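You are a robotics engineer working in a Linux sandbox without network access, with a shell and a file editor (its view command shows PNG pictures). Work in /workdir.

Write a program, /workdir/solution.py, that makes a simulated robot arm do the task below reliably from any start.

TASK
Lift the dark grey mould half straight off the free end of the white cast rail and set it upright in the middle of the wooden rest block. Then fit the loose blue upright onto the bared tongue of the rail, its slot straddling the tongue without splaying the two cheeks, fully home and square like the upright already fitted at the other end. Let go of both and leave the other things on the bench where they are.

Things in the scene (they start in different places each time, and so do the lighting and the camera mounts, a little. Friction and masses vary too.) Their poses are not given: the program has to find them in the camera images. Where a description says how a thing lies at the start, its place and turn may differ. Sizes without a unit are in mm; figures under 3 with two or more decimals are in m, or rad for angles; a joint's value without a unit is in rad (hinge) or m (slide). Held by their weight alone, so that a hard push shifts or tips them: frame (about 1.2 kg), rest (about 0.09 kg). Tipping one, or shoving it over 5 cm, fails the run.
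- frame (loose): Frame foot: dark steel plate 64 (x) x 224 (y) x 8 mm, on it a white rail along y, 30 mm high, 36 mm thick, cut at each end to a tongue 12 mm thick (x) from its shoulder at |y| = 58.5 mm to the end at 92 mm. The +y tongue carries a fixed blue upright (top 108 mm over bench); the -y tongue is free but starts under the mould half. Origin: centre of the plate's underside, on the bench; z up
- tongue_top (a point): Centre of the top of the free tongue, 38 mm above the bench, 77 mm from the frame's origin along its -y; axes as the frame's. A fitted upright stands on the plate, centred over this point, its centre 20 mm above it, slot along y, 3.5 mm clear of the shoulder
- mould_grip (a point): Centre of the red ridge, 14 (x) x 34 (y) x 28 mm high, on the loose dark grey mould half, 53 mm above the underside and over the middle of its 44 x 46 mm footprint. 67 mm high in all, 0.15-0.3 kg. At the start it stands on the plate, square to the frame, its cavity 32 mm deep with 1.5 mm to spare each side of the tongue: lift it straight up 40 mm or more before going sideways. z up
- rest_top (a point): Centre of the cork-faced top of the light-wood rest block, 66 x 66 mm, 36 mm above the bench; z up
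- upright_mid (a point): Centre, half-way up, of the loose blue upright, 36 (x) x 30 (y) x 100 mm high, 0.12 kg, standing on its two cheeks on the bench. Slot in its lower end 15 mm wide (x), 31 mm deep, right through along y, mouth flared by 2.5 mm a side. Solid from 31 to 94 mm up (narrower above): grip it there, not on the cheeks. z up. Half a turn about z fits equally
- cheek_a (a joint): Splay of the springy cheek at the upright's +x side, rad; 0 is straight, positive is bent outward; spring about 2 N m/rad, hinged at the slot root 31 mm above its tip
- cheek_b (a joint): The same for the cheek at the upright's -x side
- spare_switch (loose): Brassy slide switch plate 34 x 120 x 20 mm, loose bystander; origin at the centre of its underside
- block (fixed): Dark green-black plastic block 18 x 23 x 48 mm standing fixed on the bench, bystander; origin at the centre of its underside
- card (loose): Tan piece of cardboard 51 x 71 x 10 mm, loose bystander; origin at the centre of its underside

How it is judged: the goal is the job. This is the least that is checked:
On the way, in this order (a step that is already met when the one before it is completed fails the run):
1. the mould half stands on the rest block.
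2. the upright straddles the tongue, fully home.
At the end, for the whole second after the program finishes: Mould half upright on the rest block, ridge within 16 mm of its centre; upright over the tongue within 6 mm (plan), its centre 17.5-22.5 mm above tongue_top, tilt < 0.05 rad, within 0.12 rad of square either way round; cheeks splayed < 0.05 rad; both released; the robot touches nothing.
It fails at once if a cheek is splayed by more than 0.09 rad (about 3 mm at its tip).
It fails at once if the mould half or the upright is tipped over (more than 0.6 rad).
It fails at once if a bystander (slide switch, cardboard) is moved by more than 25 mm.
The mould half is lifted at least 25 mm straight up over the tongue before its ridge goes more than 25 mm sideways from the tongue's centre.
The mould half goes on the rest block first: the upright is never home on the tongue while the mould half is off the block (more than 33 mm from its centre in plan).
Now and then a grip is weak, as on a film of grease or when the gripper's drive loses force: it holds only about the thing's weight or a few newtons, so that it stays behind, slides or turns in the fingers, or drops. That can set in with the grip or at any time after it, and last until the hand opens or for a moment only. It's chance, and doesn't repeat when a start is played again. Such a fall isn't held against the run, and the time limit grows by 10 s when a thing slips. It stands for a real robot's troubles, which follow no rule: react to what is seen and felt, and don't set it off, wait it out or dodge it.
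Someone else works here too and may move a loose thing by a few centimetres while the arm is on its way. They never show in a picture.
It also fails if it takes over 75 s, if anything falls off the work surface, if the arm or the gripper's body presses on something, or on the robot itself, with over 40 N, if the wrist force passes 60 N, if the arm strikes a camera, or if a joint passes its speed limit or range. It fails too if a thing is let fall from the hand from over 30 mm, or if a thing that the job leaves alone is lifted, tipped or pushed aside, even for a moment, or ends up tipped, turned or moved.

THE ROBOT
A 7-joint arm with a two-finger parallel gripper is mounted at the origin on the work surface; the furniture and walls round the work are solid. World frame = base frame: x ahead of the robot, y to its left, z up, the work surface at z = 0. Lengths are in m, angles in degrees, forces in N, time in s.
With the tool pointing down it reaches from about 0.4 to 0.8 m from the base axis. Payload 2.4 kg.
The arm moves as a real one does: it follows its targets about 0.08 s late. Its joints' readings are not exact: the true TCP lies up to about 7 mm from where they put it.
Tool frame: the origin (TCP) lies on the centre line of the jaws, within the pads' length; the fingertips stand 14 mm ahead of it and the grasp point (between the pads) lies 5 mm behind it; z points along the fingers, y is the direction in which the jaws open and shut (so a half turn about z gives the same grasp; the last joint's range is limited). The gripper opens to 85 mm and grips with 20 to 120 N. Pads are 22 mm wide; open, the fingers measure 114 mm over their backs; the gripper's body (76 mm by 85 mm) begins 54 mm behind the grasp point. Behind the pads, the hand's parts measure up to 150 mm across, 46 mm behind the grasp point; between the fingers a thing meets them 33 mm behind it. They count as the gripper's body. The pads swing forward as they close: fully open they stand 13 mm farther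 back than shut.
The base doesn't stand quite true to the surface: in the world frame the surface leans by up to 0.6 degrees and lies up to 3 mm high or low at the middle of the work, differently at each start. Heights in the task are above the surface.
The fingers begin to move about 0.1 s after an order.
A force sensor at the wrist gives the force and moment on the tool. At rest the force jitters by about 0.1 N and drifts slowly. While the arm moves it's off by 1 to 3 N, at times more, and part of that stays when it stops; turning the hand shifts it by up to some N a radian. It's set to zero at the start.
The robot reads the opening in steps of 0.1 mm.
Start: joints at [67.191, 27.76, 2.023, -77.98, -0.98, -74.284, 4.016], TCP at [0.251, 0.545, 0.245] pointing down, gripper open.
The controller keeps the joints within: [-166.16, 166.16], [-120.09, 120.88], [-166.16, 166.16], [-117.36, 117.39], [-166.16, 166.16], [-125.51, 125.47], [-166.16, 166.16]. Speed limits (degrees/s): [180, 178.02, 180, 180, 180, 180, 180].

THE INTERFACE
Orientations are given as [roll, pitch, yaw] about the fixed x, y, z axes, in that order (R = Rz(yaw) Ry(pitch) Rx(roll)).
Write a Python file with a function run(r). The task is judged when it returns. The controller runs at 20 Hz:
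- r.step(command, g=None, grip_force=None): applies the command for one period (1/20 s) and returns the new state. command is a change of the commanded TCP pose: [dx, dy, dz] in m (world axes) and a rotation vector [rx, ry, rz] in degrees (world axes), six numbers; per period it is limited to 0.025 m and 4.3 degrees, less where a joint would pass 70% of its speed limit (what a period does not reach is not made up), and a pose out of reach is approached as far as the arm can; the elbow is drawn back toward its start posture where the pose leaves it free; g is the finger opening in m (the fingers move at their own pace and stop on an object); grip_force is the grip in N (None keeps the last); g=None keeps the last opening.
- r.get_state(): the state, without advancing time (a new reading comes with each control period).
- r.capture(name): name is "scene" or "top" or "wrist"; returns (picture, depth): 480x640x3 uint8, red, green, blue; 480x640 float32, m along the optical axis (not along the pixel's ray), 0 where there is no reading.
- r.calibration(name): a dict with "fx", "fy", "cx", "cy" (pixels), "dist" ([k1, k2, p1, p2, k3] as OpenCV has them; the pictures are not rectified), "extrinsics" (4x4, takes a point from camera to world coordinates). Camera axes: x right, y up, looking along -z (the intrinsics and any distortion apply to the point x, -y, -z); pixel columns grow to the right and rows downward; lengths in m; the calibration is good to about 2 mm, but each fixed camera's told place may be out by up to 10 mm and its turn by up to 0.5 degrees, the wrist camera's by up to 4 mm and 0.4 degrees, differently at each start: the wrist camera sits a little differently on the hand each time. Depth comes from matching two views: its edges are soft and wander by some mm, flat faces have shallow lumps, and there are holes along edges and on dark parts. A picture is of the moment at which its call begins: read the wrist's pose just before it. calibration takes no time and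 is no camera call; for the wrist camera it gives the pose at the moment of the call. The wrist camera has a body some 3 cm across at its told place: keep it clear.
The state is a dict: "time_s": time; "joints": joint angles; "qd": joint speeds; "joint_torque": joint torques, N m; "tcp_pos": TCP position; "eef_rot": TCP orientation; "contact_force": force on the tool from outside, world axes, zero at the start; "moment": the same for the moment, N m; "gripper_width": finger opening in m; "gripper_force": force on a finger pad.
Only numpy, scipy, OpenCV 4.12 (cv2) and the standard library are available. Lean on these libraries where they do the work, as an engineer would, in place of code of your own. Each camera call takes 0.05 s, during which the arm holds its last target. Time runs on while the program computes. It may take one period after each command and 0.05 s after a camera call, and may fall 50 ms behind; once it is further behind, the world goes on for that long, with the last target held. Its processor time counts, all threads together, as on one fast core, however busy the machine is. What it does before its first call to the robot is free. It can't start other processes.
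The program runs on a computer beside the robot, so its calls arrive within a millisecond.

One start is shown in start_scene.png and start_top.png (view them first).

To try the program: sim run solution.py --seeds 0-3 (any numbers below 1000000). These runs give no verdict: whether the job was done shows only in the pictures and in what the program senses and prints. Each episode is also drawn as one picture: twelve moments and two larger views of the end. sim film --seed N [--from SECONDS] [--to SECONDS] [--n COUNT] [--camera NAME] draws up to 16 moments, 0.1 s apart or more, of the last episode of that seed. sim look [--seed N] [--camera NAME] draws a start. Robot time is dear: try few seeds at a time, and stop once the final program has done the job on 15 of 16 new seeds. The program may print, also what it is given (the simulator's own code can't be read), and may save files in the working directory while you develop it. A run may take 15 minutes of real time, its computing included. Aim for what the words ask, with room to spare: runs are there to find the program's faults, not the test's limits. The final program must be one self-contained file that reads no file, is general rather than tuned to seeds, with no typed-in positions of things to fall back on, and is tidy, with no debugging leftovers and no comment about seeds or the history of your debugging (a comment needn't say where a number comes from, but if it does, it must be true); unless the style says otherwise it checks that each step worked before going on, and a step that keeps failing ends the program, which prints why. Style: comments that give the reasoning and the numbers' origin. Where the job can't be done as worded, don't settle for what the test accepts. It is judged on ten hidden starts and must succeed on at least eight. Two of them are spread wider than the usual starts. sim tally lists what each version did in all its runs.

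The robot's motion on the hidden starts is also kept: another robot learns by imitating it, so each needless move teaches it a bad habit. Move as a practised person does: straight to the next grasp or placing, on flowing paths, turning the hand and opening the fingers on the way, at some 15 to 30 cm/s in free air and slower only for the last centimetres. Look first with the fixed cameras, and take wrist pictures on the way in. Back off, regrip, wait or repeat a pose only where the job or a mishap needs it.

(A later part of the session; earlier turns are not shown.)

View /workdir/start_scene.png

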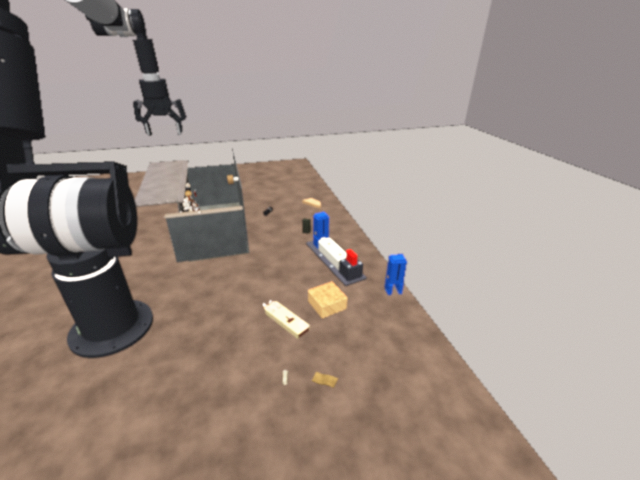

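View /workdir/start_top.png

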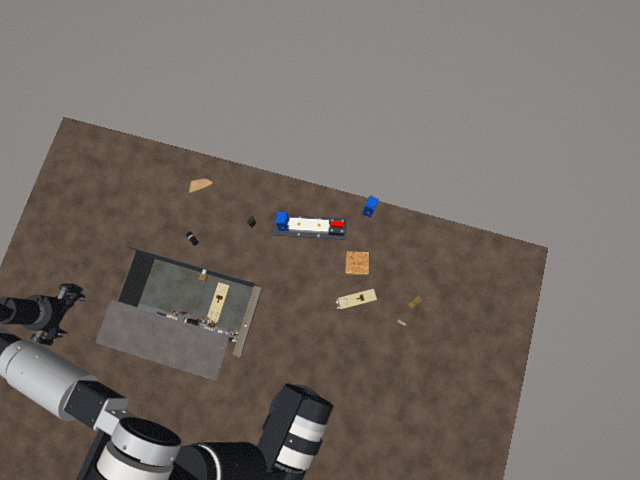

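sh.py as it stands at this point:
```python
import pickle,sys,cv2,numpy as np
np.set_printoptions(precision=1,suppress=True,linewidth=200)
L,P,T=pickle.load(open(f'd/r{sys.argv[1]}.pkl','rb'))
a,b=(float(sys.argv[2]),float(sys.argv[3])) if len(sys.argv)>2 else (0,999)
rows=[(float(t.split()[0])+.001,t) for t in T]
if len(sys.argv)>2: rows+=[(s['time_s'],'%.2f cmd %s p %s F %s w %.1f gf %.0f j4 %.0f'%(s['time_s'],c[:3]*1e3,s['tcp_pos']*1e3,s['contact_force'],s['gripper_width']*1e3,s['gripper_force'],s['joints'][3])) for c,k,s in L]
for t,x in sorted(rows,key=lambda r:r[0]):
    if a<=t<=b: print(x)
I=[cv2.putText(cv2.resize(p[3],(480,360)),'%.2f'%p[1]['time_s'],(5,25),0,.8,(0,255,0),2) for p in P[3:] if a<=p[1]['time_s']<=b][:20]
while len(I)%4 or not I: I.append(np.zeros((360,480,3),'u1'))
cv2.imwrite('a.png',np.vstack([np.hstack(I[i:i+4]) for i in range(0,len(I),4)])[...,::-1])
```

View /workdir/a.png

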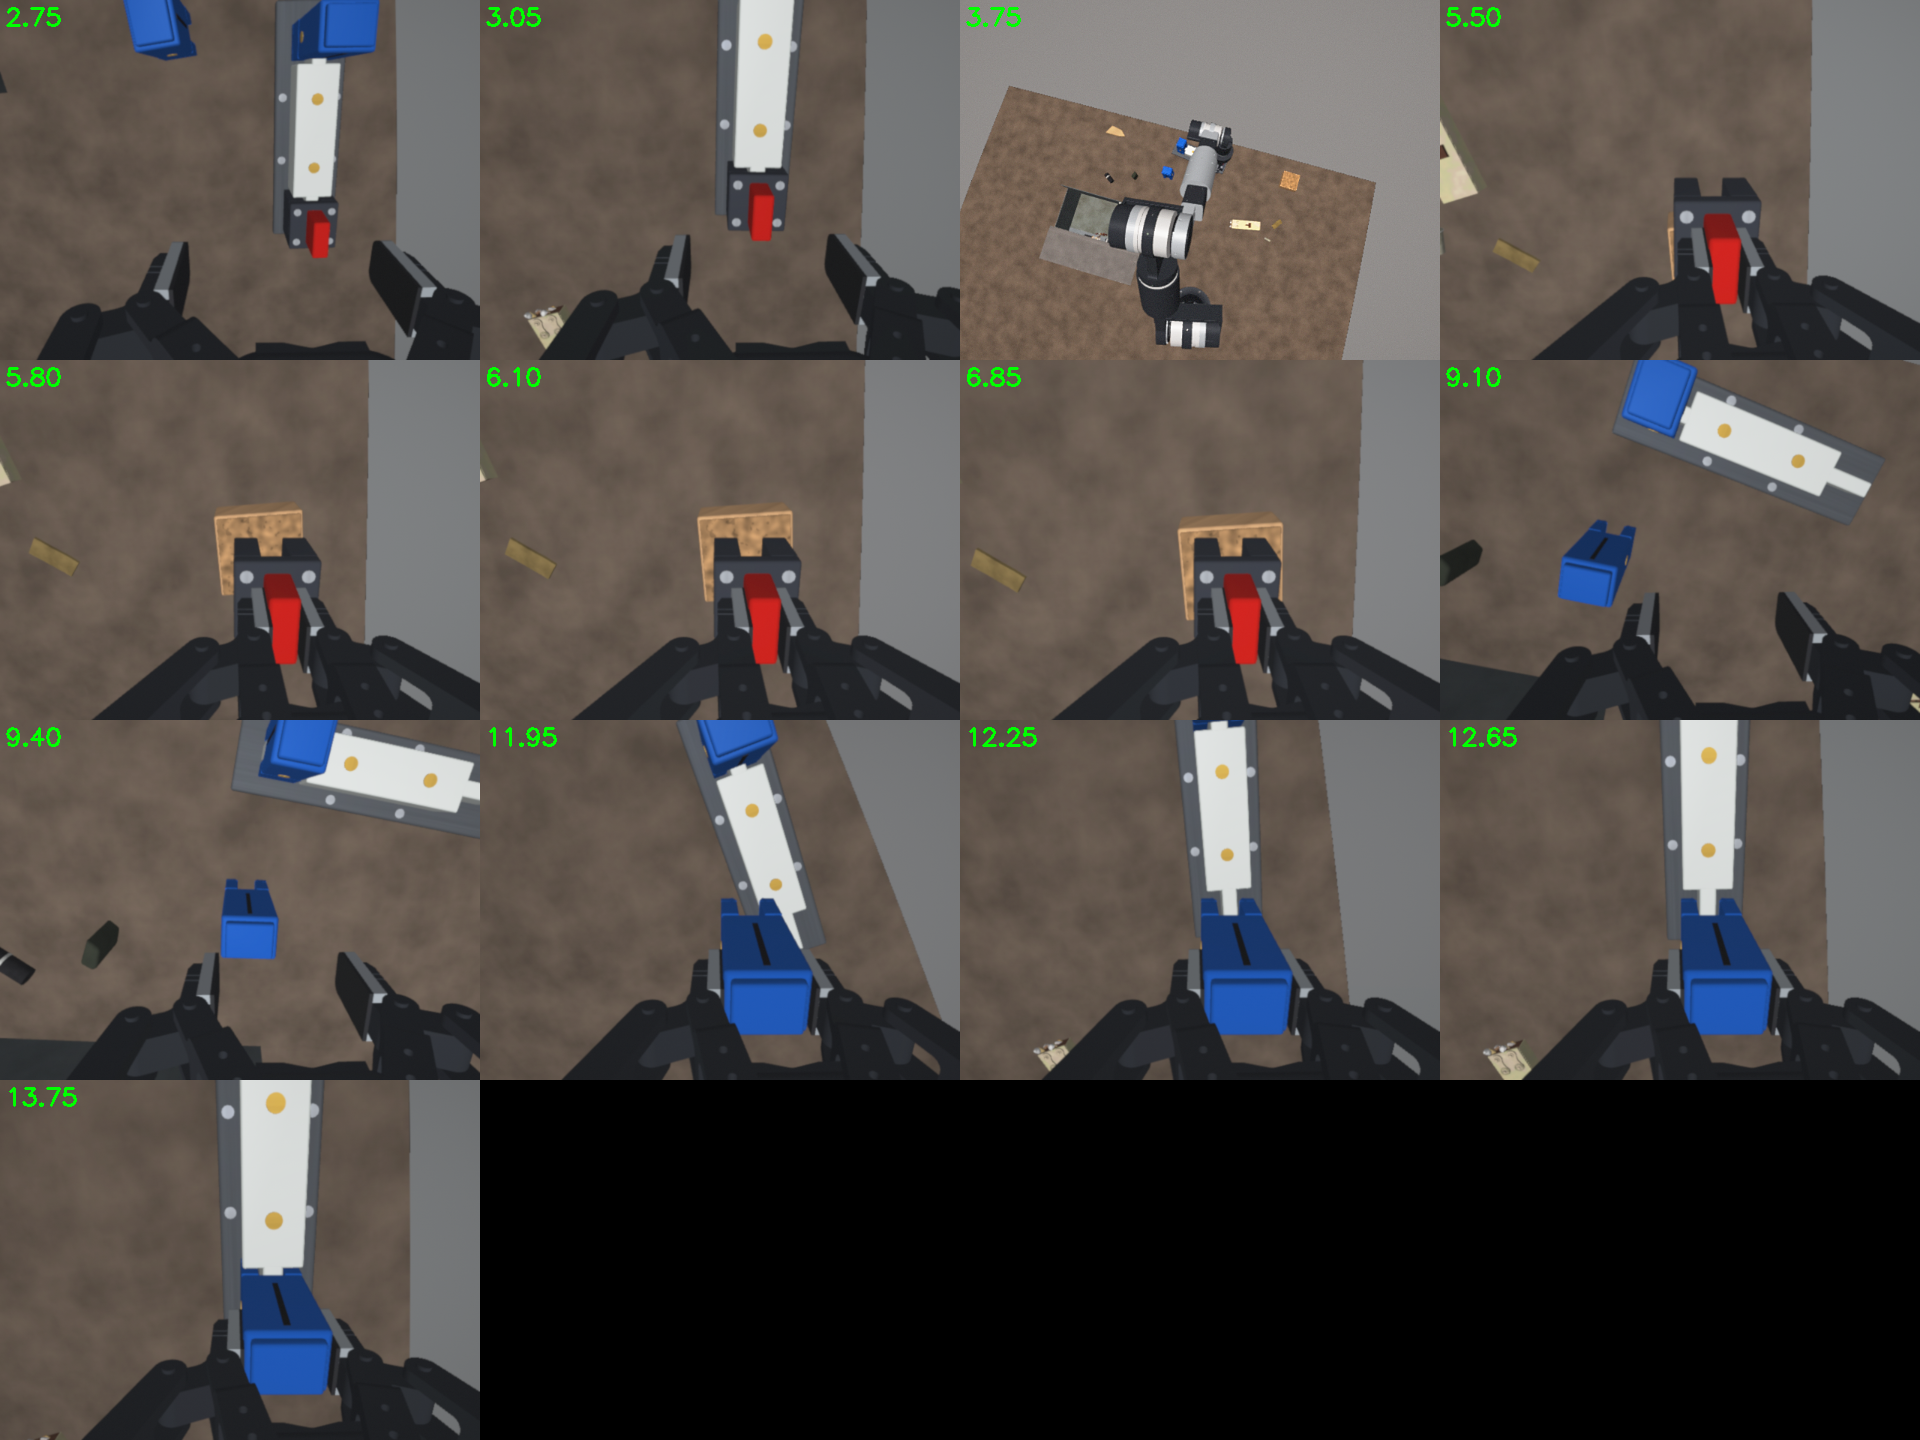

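```bash
cd /workdir; python3 sh.py 0 2.6 7.6 | grep cmd;  python3 sh.py 0 9.3 15 | grep cmd; ls pics
```

```text
2.60 cmd [  6.1 -12.5  -8.7] p [515.   -2.9 207.9] F [-0.5 -0.7 -0.2] w 85.4 gf 0 j4 -93
2.65 cmd [  6.1 -12.5  -8.7] p [520.9 -15.4 199. ] F [0.2 0.1 0.1] w 85.4 gf 0 j4 -92
2.70 cmd [  6.1 -12.5  -8.7] p [526.9 -27.8 190.2] F [-0.2  0.8 -0.7] w 85.4 gf 0 j4 -92
2.75 cmd [  6.1 -12.5  -8.7] p [533.  -40.3 181.4] F [ 0.5  1.  -1. ] w 85.4 gf 0 j4 -91
2.85 cmd [  5.7 -12.3  -8.7] p [541.3 -59.6 167.5] F [-0.2  0.1  0.3] w 85.4 gf 0 j4 -91
2.90 cmd [  3.4 -10.9  -8.5] p [544.9 -66.5 162.7] F [-0.2  0.8  1. ] w 85.4 gf 0 j4 -90
2.95 cmd [ 1.6 -9.  -8.4] p [549.5 -76.  156. ] F [0.9 0.2 1. ] w 79.9 gf 0 j4 -90
3.00 cmd [ 1.5 -6.9 -8.5] p [552.6 -85.7 147.8] F [-0.1 -1.8  0.7] w 73.2 gf 0 j4 -89
3.05 cmd [ 2.1 -4.9 -8.3] p [554.1 -93.8 138.9] F [-0.2 -1.4  0.6] w 66.2 gf 0 j4 -89
3.15 cmd [ 1.4 -2.8 -7.2] p [ 555.4 -102.3  125.1] F [-0.4 -0.1 -0.6] w 51.6 gf 0 j4 -89
3.20 cmd [ 0.7 -1.2 -6.2] p [ 557.1 -103.8  121.1] F [-0.6 -0.4  0.2] w 44.0 gf 0 j4 -89
3.25 cmd [ 0.3 -0.3 -5.5] p [ 559.6 -104.8  116.4] F [ 0.3 -0.4  0.5] w 36.9 gf 0 j4 -89
3.30 cmd [ 0.  -0.  -5.4] p [ 561.  -105.   110.9] F [ 0.4 -0.4  0. ] w 36.0 gf 0 j4 -89
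3.35 cmd [-0.1 -0.  -5.6] p [ 561.1 -104.6  105. ] F [-0.1 -0.6  0.2] w 36.0 gf 0 j4 -90
3.40 cmd [-0.1 -0.  -5.9] p [ 560.6 -104.2   99. ] F [-0.5 -0.2  0.4] w 36.0 gf 0 j4 -90
3.45 cmd [-0.  -0.1 -5.9] p [ 560.2 -104.    92.9] F [-0.4  0.2  0.5] w 36.0 gf 0 j4 -90
3.50 cmd [-0.  -0.1 -5.8] p [ 560.  -103.9   86.7] F [ 0.2  0.4 -0.4] w 36.0 gf 0 j4 -91
3.55 cmd [-0.  -0.1 -5.4] p [ 559.8 -104.    80.7] F [ 0.1 -0.3 -0.6] w 36.0 gf 0 j4 -91
3.60 cmd [-0.  -0.1 -4.1] p [ 559.6 -104.2   74.9] F [-0.5  0.2 -0.9] w 36.0 gf 0 j4 -91
3.65 cmd [ 0.  -0.1 -2.5] p [ 559.3 -104.4   69.9] F [-0.4  0.1 -0.9] w 36.0 gf 0 j4 -91
3.70 cmd [ 0.  -0.1 -0.9] p [ 559.  -104.5   66.4] F [-0.2 -0.  -0.6] w 36.0 gf 0 j4 -91
3.75 cmd [ 0.   0.  -0.1] p [ 558.9 -104.7   64.7] F [-0.2  0.2 -0.8] w 36.0 gf 0 j4 -91
3.85 cmd [0. 0. 0.] p [ 559.2 -105.    64.2] F [-0.   0.1 -0.1] w 30.1 gf 0 j4 -92
3.90 cmd [0. 0. 0.] p [ 559.4 -105.2   64.3] F [-0.1 -0.1 -0.2] w 22.7 gf 0 j4 -92
3.95 cmd [0. 0. 0.] p [ 559.6 -105.4   64.5] F [ 2.  -0.2 -0. ] w 15.2 gf 0 j4 -92
4.00 cmd [0. 0. 0.] p [ 559.8 -105.3   64.8] F [-1.1  0.4 -2.7] w 13.1 gf 49 j4 -92
4.05 cmd [0. 0. 0.] p [ 559.7 -105.2   64.7] F [ 0.8 -0.1 -1.7] w 13.1 gf 50 j4 -92
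4.10 cmd [-0.  -0.   0.2] p [ 559.7 -105.2   64.8] F [ 1.1 -0.3 -2.6] w 13.1 gf 49 j4 -92
4.15 cmd [-0.  -0.   1.1] p [ 559.7 -105.2   64.9] F [ 0.8 -0.1 -2.9] w 13.1 gf 49 j4 -92
4.20 cmd [-0.  -0.   2.7] p [ 559.7 -105.2   65.5] F [ 1.  -0.3 -3.3] w 13.1 gf 49 j4 -92
4.25 cmd [-0.  -0.   4.7] p [ 559.3 -105.2   67.2] F [ 1.8 -0.7 -3.5] w 13.1 gf 49 j4 -92
4.30 cmd [ 0.  -0.   6.7] p [ 558.1 -105.1   70.5] F [ 1.  -0.5 -4. ] w 13.1 gf 49 j4 -92
4.35 cmd [ 0.1 -0.   8.3] p [ 557.4 -105.1   76.2] F [ 0.6 -0.6 -4.6] w 13.1 gf 49 j4 -92
4.40 cmd [ 0.1 -0.   9. ] p [ 557.5 -105.1   84.1] F [-0.8  0.4 -3.3] w 13.1 gf 49 j4 -91
4.45 cmd [ 0.  -0.1  9. ] p [ 558.  -105.1   93.4] F [ 0.2  0.6 -3.3] w 13.1 gf 49 j4 -91
4.50 cmd [-0.2 -1.1  8.2] p [ 558.6 -105.3  103. ] F [ 0.1  0.4 -2.8] w 13.1 gf 49 j4 -91
4.55 cmd [-0.6 -2.9  6.6] p [ 558.9 -105.9  112.1] F [ 0.6  1.4 -2.5] w 13.1 gf 49 j4 -90
4.60 cmd [-1.2 -5.3  4.6] p [ 559.  -107.8  119.9] F [ 0.5  1.6 -1.6] w 13.1 gf 49 j4 -90
4.65 cmd [-1.8 -7.9  2.6] p [ 558.5 -111.7  125.8] F [ 0.6  1.6 -1.6] w 13.1 gf 49 j4 -90
4.70 cmd [ -2.3 -10.3   1. ] p [ 557.3 -118.4  129.4] F [ 0.1  1.  -1.2] w 13.1 gf 49 j4 -89
4.75 cmd [ -2.8 -12.1   0.1] p [ 555.1 -127.9  130.8] F [-0.1  0.5 -1.3] w 13.1 gf 49 j4 -89
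4.80 cmd [ -3.  -13.1  -0. ] p [ 552.2 -139.3  131. ] F [-0.3  0.6 -3.3] w 13.1 gf 49 j4 -89
4.85 cmd [ -3.  -13.2  -0. ] p [ 549.  -152.1  131. ] F [ 0.  -0.1 -3. ] w 13.1 gf 49 j4 -89
4.90 cmd [ -3.  -13.2  -0. ] p [ 545.8 -165.6  131.1] F [ 0.3 -0.3 -2.2] w 13.1 gf 49 j4 -89
4.95 cmd [ -3.  -13.2  -0. ] p [ 542.6 -179.3  131.1] F [ 0.3  0.3 -2.5] w 13.1 gf 49 j4 -89
5.00 cmd [ -3.  -13.2  -0. ] p [ 539.4 -193.   131.1] F [ 0.6 -0.3 -2.5] w 13.1 gf 49 j4 -89
5.05 cmd [ -3.  -13.2  -0. ] p [ 536.2 -206.7  131.1] F [-0.2 -0.3 -2.8] w 13.1 gf 49 j4 -88
5.10 cmd [ -3.  -13.2  -0. ] p [ 533.1 -220.2  131.1] F [-1.   0.3 -3.4] w 13.1 gf 49 j4 -88
5.15 cmd [ -3.  -13.2  -0. ] p [ 530.1 -233.4  131.1] F [-1.5 -0.3 -3.5] w 13.1 gf 49 j4 -88
5.20 cmd [ -3.  -13.2  -0. ] p [ 527.1 -246.6  131. ] F [ 0.1 -0.7 -3.2] w 13.1 gf 49 j4 -87
5.25 cmd [ -3.  -13.2  -0. ] p [ 524.1 -259.8  131. ] F [-0.1 -1.1 -2. ] w 13.1 gf 49 j4 -87
5.30 cmd [ -3.  -13.2  -0. ] p [ 521. -273.  131.] F [ 0.4 -0.3 -2.9] w 13.1 gf 49 j4 -86
5.35 cmd [ -3.  -13.2  -0. ] p [ 518.  -286.2  131. ] F [ 0.1  0.2 -1.9] w 13.1 gf 49 j4 -85
5.40 cmd [ -3.  -13.2  -0. ] p [ 515.  -299.4  131. ] F [-0.7  0.8 -3.5] w 13.1 gf 49 j4 -85
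5.45 cmd [ -3.  -13.2  -0. ] p [ 512.  -312.6  131. ] F [-0.4  0.2 -2.3] w 13.1 gf 49 j4 -84
5.50 cmd [ -3.  -13.2  -0. ] p [ 509.  -325.8  131. ] F [-0.8 -0.3 -2.3] w 13.1 gf 49 j4 -83
5.60 cmd [ -3.  -13.1  -0. ] p [ 504.1 -346.8  130.8] F [-0.1 -0.2 -2.1] w 13.1 gf 49 j4 -82
5.65 cmd [ -2.7 -12.1  -0. ] p [ 502.3 -353.3  130.5] F [-0.5  1.9 -2.2] w 13.1 gf 49 j4 -81
5.70 cmd [ -2.3 -10.3  -0.2] p [ 500.5 -363.   130.5] F [ 0.   0.6 -2. ] w 13.1 gf 49 j4 -81
5.75 cmd [-1.8 -7.9 -1.3] p [ 498.5 -374.2  130.5] F [ 0.1 -1.  -1.8] w 13.1 gf 49 j4 -80
5.80 cmd [-1.2 -5.3 -2.9] p [ 496.5 -384.3  129.9] F [ 0.1 -1.3 -1.5] w 13.1 gf 49 j4 -79
5.90 cmd [-0.6 -2.6 -3.9] p [ 493.1 -394.   125.7] F [-0.4 -1.3 -1.7] w 13.1 gf 49 j4 -78
5.95 cmd [ 0.1  1.1 -3.8] p [ 492.7 -394.6  123.1] F [ 0.2 -0.5 -1.7] w 13.1 gf 49 j4 -78
6.00 cmd [ 0.4  3.4 -2.8] p [ 492.9 -394.1  119.7] F [-0.2 -0.3 -2.1] w 13.1 gf 49 j4 -78
6.05 cmd [ 0.4  3.4 -1.3] p [ 493.6 -391.6  116.2] F [ 0.2 -0.2 -2.8] w 13.1 gf 49 j4 -78
6.10 cmd [ 0.2  2.1 -0.1] p [ 494.1 -388.   113.6] F [-0.1  0.7 -2.9] w 13.1 gf 49 j4 -78
6.20 cmd [ 0.   0.2 -0.1] p [ 496.  -383.9  112.3] F [ 0.4  0.5 -2.6] w 13.1 gf 49 j4 -78
6.25 cmd [-0.4 -0.3 -0.9] p [ 496.2 -384.   112.5] F [-0.  -0.2 -2.2] w 13.1 gf 49 j4 -78
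6.30 cmd [-0.5 -0.2 -2. ] p [ 496.1 -384.2  112.4] F [-0.5  0.  -1.7] w 13.1 gf 49 j4 -78
6.35 cmd [-0.2 -0.1 -2.7] p [ 496.2 -384.7  111.4] F [ 0.  -0.1 -1.8] w 13.1 gf 49 j4 -78
6.40 cmd [-0.2 -0.  -2.8] p [ 495.9 -384.8  109.7] F [-0.2  0.  -2.2] w 13.1 gf 49 j4 -78
6.45 cmd [-0.2 -0.  -2.8] p [ 495.4 -384.8  107.4] F [-0.2  0.3 -2.2] w 13.1 gf 49 j4 -78
6.50 cmd [-0.1 -0.  -2.9] p [ 495.  -384.8  104.5] F [-0.6  0.1 -2.4] w 13.1 gf 49 j4 -79
6.55 cmd [-0.1 -0.  -2.8] p [ 494.6 -384.9  101.4] F [-0.6 -0.3 -2.5] w 13.1 gf 49 j4 -79
6.60 cmd [-0.  -0.  -2.2] p [ 494.3 -385.    98.2] F [-0.3 -0.1 -2.6] w 13.1 gf 49 j4 -79
6.65 cmd [-0.  -0.  -1.5] p [ 494.  -385.    95.3] F [ 0.2  0.  -2.9] w 13.1 gf 49 j4 -79
6.70 cmd [ 0.  -0.  -0.6] p [ 493.7 -385.    93.2] F [ 0.3  0.2 -2.7] w 13.1 gf 49 j4 -79
6.75 cmd [ 0.1 -0.  -0.4] p [ 493.6 -385.1   92. ] F [-0.2  0.2 -2.3] w 13.1 gf 49 j4 -79
6.80 cmd [ 0.1  0.  -0.4] p [ 493.6 -385.1   91.8] F [-0.9  1.5  3.4] w 13.1 gf 50 j4 -79
6.85 cmd [-0.5 -0.1  0.5] p [ 493.8 -385.4   91.7] F [-1.   1.7  5.1] w 13.1 gf 50 j4 -79
6.95 cmd [0. 0. 0.] p [ 493.8 -385.5   91.7] F [-0.6  1.8  4.7] w 13.1 gf 50 j4 -79
7.00 cmd [0. 0. 0.] p [ 493.7 -385.5   91.7] F [-0.3  2.   4.6] w 13.1 gf 50 j4 -79
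7.05 cmd [0. 0. 0.] p [ 493.6 -385.6   91.4] F [ 0.  -0.1  0.4] w 19.0 gf 0 j4 -79
7.10 cmd [0. 0. 0.] p [ 493.3 -385.6   91.1] F [-0.3  0.4  0.2] w 26.4 gf 0 j4 -79
7.15 cmd [0.1 0.1 0.2] p [ 493.1 -385.5   91. ] F [-0.2  0.3  0.1] w 33.9 gf 0 j4 -79
7.20 cmd [0.1 0.1 1.2] p [ 493.2 -385.5   91.2] F [-0.3  0.4 -0.1] w 41.3 gf 0 j4 -79
7.25 cmd [0.1 0.1 2.9] p [ 493.4 -385.6   92. ] F [ 0.1  0.1 -0.6] w 48.8 gf 0 j4 -79
7.30 cmd [0.  0.1 5. ] p [ 492.8 -385.    93.7] F [-0.1  0.  -0.9] w 56.2 gf 0 j4 -79
7.35 cmd [ 0.1 -0.   6.9] p [ 492.1 -384.3   97.4] F [ 0.1  0.2 -0.6] w 57.9 gf 0 j4 -79
7.40 cmd [0.1 0.1 8.2] p [ 492.1 -384.2  103.5] F [-0.4  0.4 -0.3] w 58.0 gf 0 j4 -79
7.45 cmd [0.1 1.1 8.6] p [ 492.6 -384.5  111.7] F [-0.5  0.7 -0.5] w 58.0 gf 0 j4 -79
7.50 cmd [0.2 3.  8.2] p [ 493.2 -384.4  121.1] F [-0.  -0.   0.2] w 58.0 gf 0 j4 -78
7.55 cmd [0.3 5.5 6.8] p [ 493.7 -383.2  130.3] F [ 0.3 -0.8  0.3] w 58.0 gf 0 j4 -78
7.60 cmd [0.5 8.1 4.9] p [ 494.6 -379.5  138.5] F [-0.1 -0.8  0.1] w 58.0 gf 0 j4 -78
9.30 cmd [-2.8 12.7  0.8] p [517.8  57.2 150.8] F [ 1.7 -2.4 -0.6] w 58.0 gf 0 j4 -96
9.35 cmd [-1.8  9.6  0.3] p [515.9  70.2 150.9] F [ 1.6 -0.7 -0.4] w 58.0 gf 0 j4 -96
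9.40 cmd [-0.   5.7 -1.4] p [513.8  81.5 151.1] F [ 0.1 -0.1  1.2] w 58.0 gf 0 j4 -96
9.50 cmd [ 0.1  3.  -3.3] p [512.1  92.  150.7] F [ 0.6 -1.   0.6] w 58.0 gf 0 j4 -96
9.55 cmd [ 0.   1.  -5.2] p [513.1  93.5 149.4] F [ 1.4 -1.4  0.9] w 58.0 gf 0 j4 -96
9.60 cmd [-0.1  0.1 -6.2] p [514.4  94.7 145.6] F [ 2.5 -2.1  1.9] w 58.0 gf 0 j4 -96
9.65 cmd [-0.1  0.  -6. ] p [514.3  95.6 139.4] F [ 2.2 -1.9  0.7] w 58.0 gf 0 j4 -97
9.70 cmd [-0.1  0.  -5.9] p [513.2  95.9 132. ] F [ 1.5 -1.2 -0.1] w 58.0 gf 0 j4 -97
9.75 cmd [-0.   0.  -6.1] p [512.2  95.8 124.8] F [ 1.1 -1.8 -0.1] w 58.0 gf 0 j4 -98
9.80 cmd [ 0.   0.  -6.1] p [511.7  95.5 118. ] F [ 1.2 -1.4  0.1] w 58.0 gf 0 j4 -98
9.85 cmd [ 0.  0. -6.] p [511.6  95.3 111.7] F [ 1.2 -1.6  0.4] w 58.0 gf 0 j4 -98
9.90 cmd [ 0.  0. -6.] p [511.7  95.3 105.5] F [ 0.8 -1.2 -0.2] w 58.0 gf 0 j4 -99
9.95 cmd [ 0.  0. -6.] p [511.8  95.3  99.5] F [ 1.1 -1.3 -0.2] w 58.0 gf 0 j4 -99
10.00 cmd [ 0.   0.  -5.5] p [511.9  95.4  93.5] F [ 1.3 -0.9 -0.3] w 58.0 gf 0 j4 -99
10.05 cmd [ 0.   0.  -4.2] p [511.8  95.4  87.8] F [ 1.3 -0.9 -0.5] w 58.0 gf 0 j4 -99
10.10 cmd [ 0.   0.  -2.5] p [511.5  95.5  82.8] F [ 1.7 -1.5 -0.4] w 58.0 gf 0 j4 -100
10.15 cmd [ 0.1  0.  -0.9] p [511.2  95.6  79.4] F [ 1.3 -1.1 -1. ] w 58.0 gf 0 j4 -100
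10.20 cmd [ 0.   0.  -0.1] p [511.1  95.8  77.6] F [ 1.1 -1.4 -0.7] w 58.0 gf 0 j4 -100
10.25 cmd [0. 0. 0.] p [511.3  96.1  77.3] F [ 1.1 -1.4  0.3] w 58.0 gf 0 j4 -100
10.30 cmd [0. 0. 0.] p [511.6  96.   77.3] F [ 1.4 -1.7  0. ] w 52.1 gf 0 j4 -100
10.35 cmd [0. 0. 0.] p [511.8  96.   77.5] F [ 1.4 -1.8 -0.1] w 44.8 gf 0 j4 -100
10.40 cmd [0. 0. 0.] p [511.9  95.9  77.7] F [ 1.4 -1.7  0.8] w 37.3 gf 1 j4 -100
10.45 cmd [0. 0. 0.] p [512.   96.   77.9] F [ 1.3 -1.3 -0.5] w 35.4 gf 53 j4 -100
10.50 cmd [0. 0. 0.] p [511.9  96.   78. ] F [ 1.4 -1.4 -1. ] w 35.4 gf 53 j4 -100
10.55 cmd [0.1 0.  0.2] p [511.8  96.   78. ] F [ 1.4 -1.4 -1.1] w 35.4 gf 53 j4 -100
10.60 cmd [0.1 0.  1. ] p [511.9  96.   78.1] F [ 1.3 -1.5 -1.4] w 35.4 gf 53 j4 -100
10.65 cmd [0.1 0.  2.5] p [512.1  96.   78.7] F [ 1.9 -1.6 -1.4] w 35.4 gf 53 j4 -100
10.70 cmd [0.  0.  4.4] p [511.4  95.8  80.2] F [ 2.  -1.7 -1.5] w 35.4 gf 53 j4 -100
10.75 cmd [0.1 0.  6.3] p [510.4  95.5  83.3] F [ 0.9 -2.1 -2. ] w 35.4 gf 53 j4 -100
10.80 cmd [0.1 0.  7.9] p [510.1  95.4  88.7] F [ 0.4 -2.4 -2.2] w 35.4 gf 53 j4 -100
10.85 cmd [0.1 0.  8.8] p [510.6  95.5  96.3] F [ 0.9 -2.1 -2.5] w 35.4 gf 53 j4 -99
10.90 cmd [ 0.1 -0.1  8.9] p [511.3  95.6 105.3] F [ 2.  -2.  -1.7] w 35.4 gf 53 j4 -99
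10.95 cmd [ 0.2 -0.7  8.8] p [511.9  95.6 114.7] F [ 2.  -1.9 -1.3] w 35.4 gf 53 j4 -99
11.00 cmd [ 0.5 -1.9  7.8] p [512.3  95.3 123.9] F [ 1.4 -1.3 -1.4] w 35.4 gf 53 j4 -98
11.05 cmd [ 0.9 -3.5  6.3] p [512.9  94.1 132.5] F [ 2.1 -0.6 -0.7] w 35.4 gf 53 j4 -98
11.10 cmd [ 1.3 -5.2  4.3] p [513.9  91.6 139.7] F [ 1.2 -1.3 -0.8] w 35.4 gf 53 j4 -97
11.15 cmd [ 1.7 -6.8  2.4] p [515.2  87.3 145.2] F [ 0.6 -0.4 -0.7] w 35.4 gf 53 j4 -97
11.20 cmd [ 2.  -8.1  0.9] p [516.8  81.4 148.6] F [ 0.3  0.2 -0.9] w 35.4 gf 53 j4 -97
11.25 cmd [ 2.1 -8.7  0.1] p [518.6  73.9 150.2] F [ 1.3 -0.2 -0.3] w 35.4 gf 53 j4 -97
11.30 cmd [ 2.1 -8.8 -0. ] p [520.5  65.3 150.4] F [ 0.7 -1.6 -0.5] w 35.4 gf 53 j4 -97
11.35 cmd [ 2.2 -8.8 -0. ] p [522.4  56.2 150.1] F [ 0.7 -1.3 -1.1] w 35.4 gf 53 j4 -97
11.40 cmd [ 2.2 -8.8 -0. ] p [524.4  47.1 150. ] F [ 1.2 -1.4 -2. ] w 35.4 gf 53 j4 -97
11.45 cmd [ 2.2 -8.8 -0. ] p [526.5  38.1 150.2] F [ 1.1 -1.4 -2.4] w 35.4 gf 53 j4 -97
11.50 cmd [ 2.2 -8.8 -0. ] p [528.8  29.2 150.4] F [ 1.1 -1.  -2.9] w 35.4 gf 53 j4 -97
11.55 cmd [ 2.2 -8.8 -0. ] p [531.   20.3 150.6] F [ 0.8 -0.8 -1.4] w 35.4 gf 53 j4 -96
11.60 cmd [ 2.2 -8.8 -0. ] p [533.2  11.5 150.6] F [ 0.6 -0.6 -1.2] w 35.4 gf 53 j4 -96
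11.65 cmd [ 2.2 -8.8 -0. ] p [535.4   2.7 150.5] F [ 1.4 -0.6 -0.3] w 35.4 gf 53 j4 -96
11.70 cmd [ 2.2 -8.8 -0. ] p [537.5  -6.1 150.5] F [ 0.5 -1.  -0.8] w 35.4 gf 53 j4 -96
11.75 cmd [ 2.2 -8.8 -0. ] p [539.7 -14.9 150.5] F [ 1.1 -1.3 -1. ] w 35.4 gf 53 j4 -95
11.80 cmd [ 2.2 -8.8 -0. ] p [541.8 -23.6 150.4] F [ 0.4 -0.3 -0.9] w 35.4 gf 53 j4 -95
11.85 cmd [ 2.2 -8.8 -0. ] p [544.  -32.4 150.4] F [ 0.2 -0.8 -0.7] w 35.4 gf 53 j4 -95
11.90 cmd [ 2.2 -8.8 -0. ] p [546.2 -41.2 150.4] F [ 1.  -0.6 -1.3] w 35.4 gf 53 j4 -95
11.95 cmd [ 2.2 -8.8 -0. ] p [548.3 -50.  150.3] F [ 1.8 -0.6 -1.6] w 35.4 gf 53 j4 -94
12.05 cmd [ 2.1 -8.7  0.1] p [551.7 -63.4 150.2] F [ 0.6  0.8 -1.8] w 35.4 gf 53 j4 -94
12.10 cmd [ 1.6 -8.3  0.8] p [552.4 -68.5 150.2] F [ 0.  1. -2.] w 35.4 gf 53 j4 -93
12.15 cmd [ 1.3 -7.1  0.7] p [553.8 -75.5 150.7] F [ 0.8  0.1 -1.6] w 35.4 gf 53 j4 -93
12.20 cmd [ 1.2 -5.3 -1.1] p [555.6 -83.  151.5] F [ 0.2 -0.9 -0.1] w 35.4 gf 53 j4 -92
12.25 cmd [ 0.9 -3.5 -2.6] p [557.6 -89.7 151.4] F [ 0.4  0.  -0.6] w 35.4 gf 53 j4 -92
12.35 cmd [ 0.5 -2.  -3.4] p [558.2 -96.5 148.2] F [-0.4  0.1 -1.4] w 35.4 gf 53 j4 -92
12.40 cmd [ 0.2 -0.8 -3.9] p [559.  -97.5 146.3] F [-0.7  0.1 -1.1] w 35.4 gf 53 j4 -92
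12.45 cmd [ 0.1 -0.2 -4.4] p [560.3 -97.9 143.2] F [-0.3  0.2 -0.1] w 35.4 gf 53 j4 -92
12.50 cmd [-0.1 -0.  -3.8] p [560.8 -97.7 138.7] F [ 0.3  0.7 -1.1] w 35.4 gf 53 j4 -92
12.55 cmd [-0.1 -0.1 -2.8] p [560.2 -97.5 133.8] F [ 0.   0.8 -1.1] w 35.4 gf 53 j4 -92
12.60 cmd [-0.1 -0.1 -2.6] p [559.3 -97.6 129.6] F [ 0.1  0.7 -1.4] w 35.4 gf 53 j4 -92
12.65 cmd [-0.  -0.1 -2.4] p [558.8 -98.  126.3] F [-0.1  0.3 -1.3] w 35.4 gf 53 j4 -92
12.75 cmd [ 0.1 -0.1 -1.9] p [558.6 -98.5 122.7] F [-0.5 -0.1 -1.1] w 35.4 gf 53 j4 -93
12.80 cmd [ 0.1 -0.1 -1.9] p [559.  -98.4 121.7] F [-0.1  0.4 -0.9] w 35.4 gf 53 j4 -93
12.85 cmd [ 0.1 -0.1 -2.3] p [559.5 -98.4 120.4] F [-0.2  0.1 -0.8] w 35.4 gf 53 j4 -93
12.90 cmd [-0.  -0.  -2.7] p [559.7 -98.5 118.5] F [-0.   0.1 -1. ] w 35.4 gf 53 j4 -93
12.95 cmd [-0.  -0.  -2.7] p [559.8 -98.6 115.9] F [ 0.  -0.2 -0.7] w 35.4 gf 53 j4 -93
13.00 cmd [-0.  -0.  -2.7] p [559.6 -98.6 112.9] F [ 0.1 -0.3 -1. ] w 35.4 gf 53 j4 -93
13.05 cmd [-0.  -0.  -2.7] p [559.3 -98.6 109.9] F [ 0.  -0.1 -1.1] w 35.4 gf 53 j4 -93
13.10 cmd [ 0.  -0.  -2.7] p [559.1 -98.6 107. ] F [ 0.1  0.4 -1.4] w 35.4 gf 53 j4 -93
13.15 cmd [ 0.  -0.  -2.7] p [559.1 -98.7 104.2] F [ 0.4 -0.1 -1.2] w 35.4 gf 53 j4 -93
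13.20 cmd [ 0.  -0.  -2.7] p [559.1 -98.7 101.5] F [-0.1  0.1 -0.9] w 35.4 gf 53 j4 -93
13.25 cmd [ 0.  -0.  -2.7] p [559.2 -98.7  98.8] F [-0.   0.2 -1.2] w 35.4 gf 53 j4 -93
13.30 cmd [ 0.  -0.  -2.7] p [559.3 -98.7  96.2] F [ 0.3 -0.  -1.5] w 35.4 gf 53 j4 -93
13.35 cmd [ 0.  -0.  -2.7] p [559.3 -98.7  93.5] F [ 0.3  0.1 -1. ] w 35.4 gf 53 j4 -94
13.40 cmd [ 0.  -0.  -2.1] p [559.3 -98.7  90.8] F [ 0.1  0.1 -1.3] w 35.4 gf 53 j4 -94
13.45 cmd [ 0.  -0.  -1.4] p [559.2 -98.7  88.4] F [-0.2  0.5 -1. ] w 35.4 gf 53 j4 -94
13.50 cmd [ 0.  -0.  -0.6] p [559.1 -98.7  86.6] F [-0.1  0.2 -1.6] w 35.4 gf 53 j4 -94
13.55 cmd [ 0.1 -0.  -0.4] p [559.1 -98.7  85.6] F [-0.   0.3 -1.4] w 35.4 gf 53 j4 -94
13.60 cmd [ 0.1 -0.  -0.4] p [559.1 -98.7  85.2] F [-0.   0.1 -1.3] w 35.4 gf 53 j4 -94
13.65 cmd [ 0.1 -0.  -0.5] p [559.1 -98.7  84.9] F [-0.2  0.2  0.4] w 35.4 gf 53 j4 -94
13.70 cmd [ 0.  -0.  -0.5] p [559.2 -98.8  84.7] F [-0.1  0.3  4.2] w 35.4 gf 53 j4 -94
13.75 cmd [-0.2 -0.   1. ] p [559.2 -98.8  84.6] F [-0.   0.4  6.4] w 35.4 gf 53 j4 -94
13.85 cmd [0. 0. 0.] p [559.2 -98.8  84.7] F [0.5 0.2 3.6] w 35.4 gf 53 j4 -94
13.90 cmd [0. 0. 0.] p [559.2 -98.8  84.7] F [ 0.3 -0.1  2.4] w 35.4 gf 53 j4 -94
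13.95 cmd [0. 0. 0.] p [559.1 -98.7  84.8] F [-0.1  0.1  0.4] w 41.3 gf 0 j4 -94
14.00 cmd [0. 0. 0.] p [559.  -98.7  84.8] F [-0.1  0.2  0.3] w 48.6 gf 0 j4 -94
14.05 cmd [ 0.  -0.   0.1] p [559.1 -98.8  84.9] F [-0.2  0.2  0.2] w 56.0 gf 0 j4 -94
14.10 cmd [ 0.  -0.   0.9] p [559.2 -98.8  85. ] F [-0.1  0.2  0.2] w 57.9 gf 0 j4 -94
14.15 cmd [-0.   0.   2.4] p [559.1 -98.8  85.4] F [-0.   0.4 -0.1] w 58.0 gf 0 j4 -94
14.20 cmd [ 0.  -0.   4.2] p [558.7 -98.7  86.3] F [ 0.   0.2 -0.7] w 58.0 gf 0 j4 -93
14.25 cmd [ 0.  -0.   6.2] p [558.2 -98.6  89.2] F [ 0.1  0.  -1.1] w 58.0 gf 0 j4 -93
14.30 cmd [ 0.1 -0.   7.7] p [558.1 -98.6  94.4] F [-0.1  0.4 -0.8] w 58.0 gf 0 j4 -93
14.35 cmd [ 0.  -0.   8.5] p [558.4 -98.7 101.8] F [ 0.1  0.2 -0.7] w 58.0 gf 0 j4 -93
14.40 cmd [ 0.  -0.   8.6] p [558.9 -98.8 110.6] F [ 0.4 -0.7 -0.4] w 58.0 gf 0 j4 -92
14.45 cmd [ 0.  -0.   8.4] p [559.4 -98.8 119.9] F [-0.   0.3 -0.3] w 58.0 gf 0 j4 -92
14.50 cmd [-0.   0.   7.6] p [559.8 -98.9 128.9] F [0.2 0.6 0.6] w 58.0 gf 0 j4 -91
14.55 cmd [-0.   0.   6.1] p [560.  -98.9 137.2] F [0.3 0.1 0.3] w 58.0 gf 0 j4 -91
14.60 cmd [-0.   0.   4.2] p [560.3 -99.  144.2] F [-0.   0.3  0.8] w 58.0 gf 0 j4 -91
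14.65 cmd [-0.1  0.   2.3] p [560.4 -99.  149.4] F [-0.1 -0.1  1. ] w 58.0 gf 0 j4 -90
14.70 cmd [-0.1  0.   0.7] p [560.4 -99.  152.5] F [0.1 0.1 0.7] w 58.0 gf 0 j4 -90
14.75 cmd [-0.2  0.  -0.1] p [560.1 -98.9 153.6] F [-0.  -0.   0.6] w 58.0 gf 0 j4 -90
film_7_5.png
film_8_0.png
```

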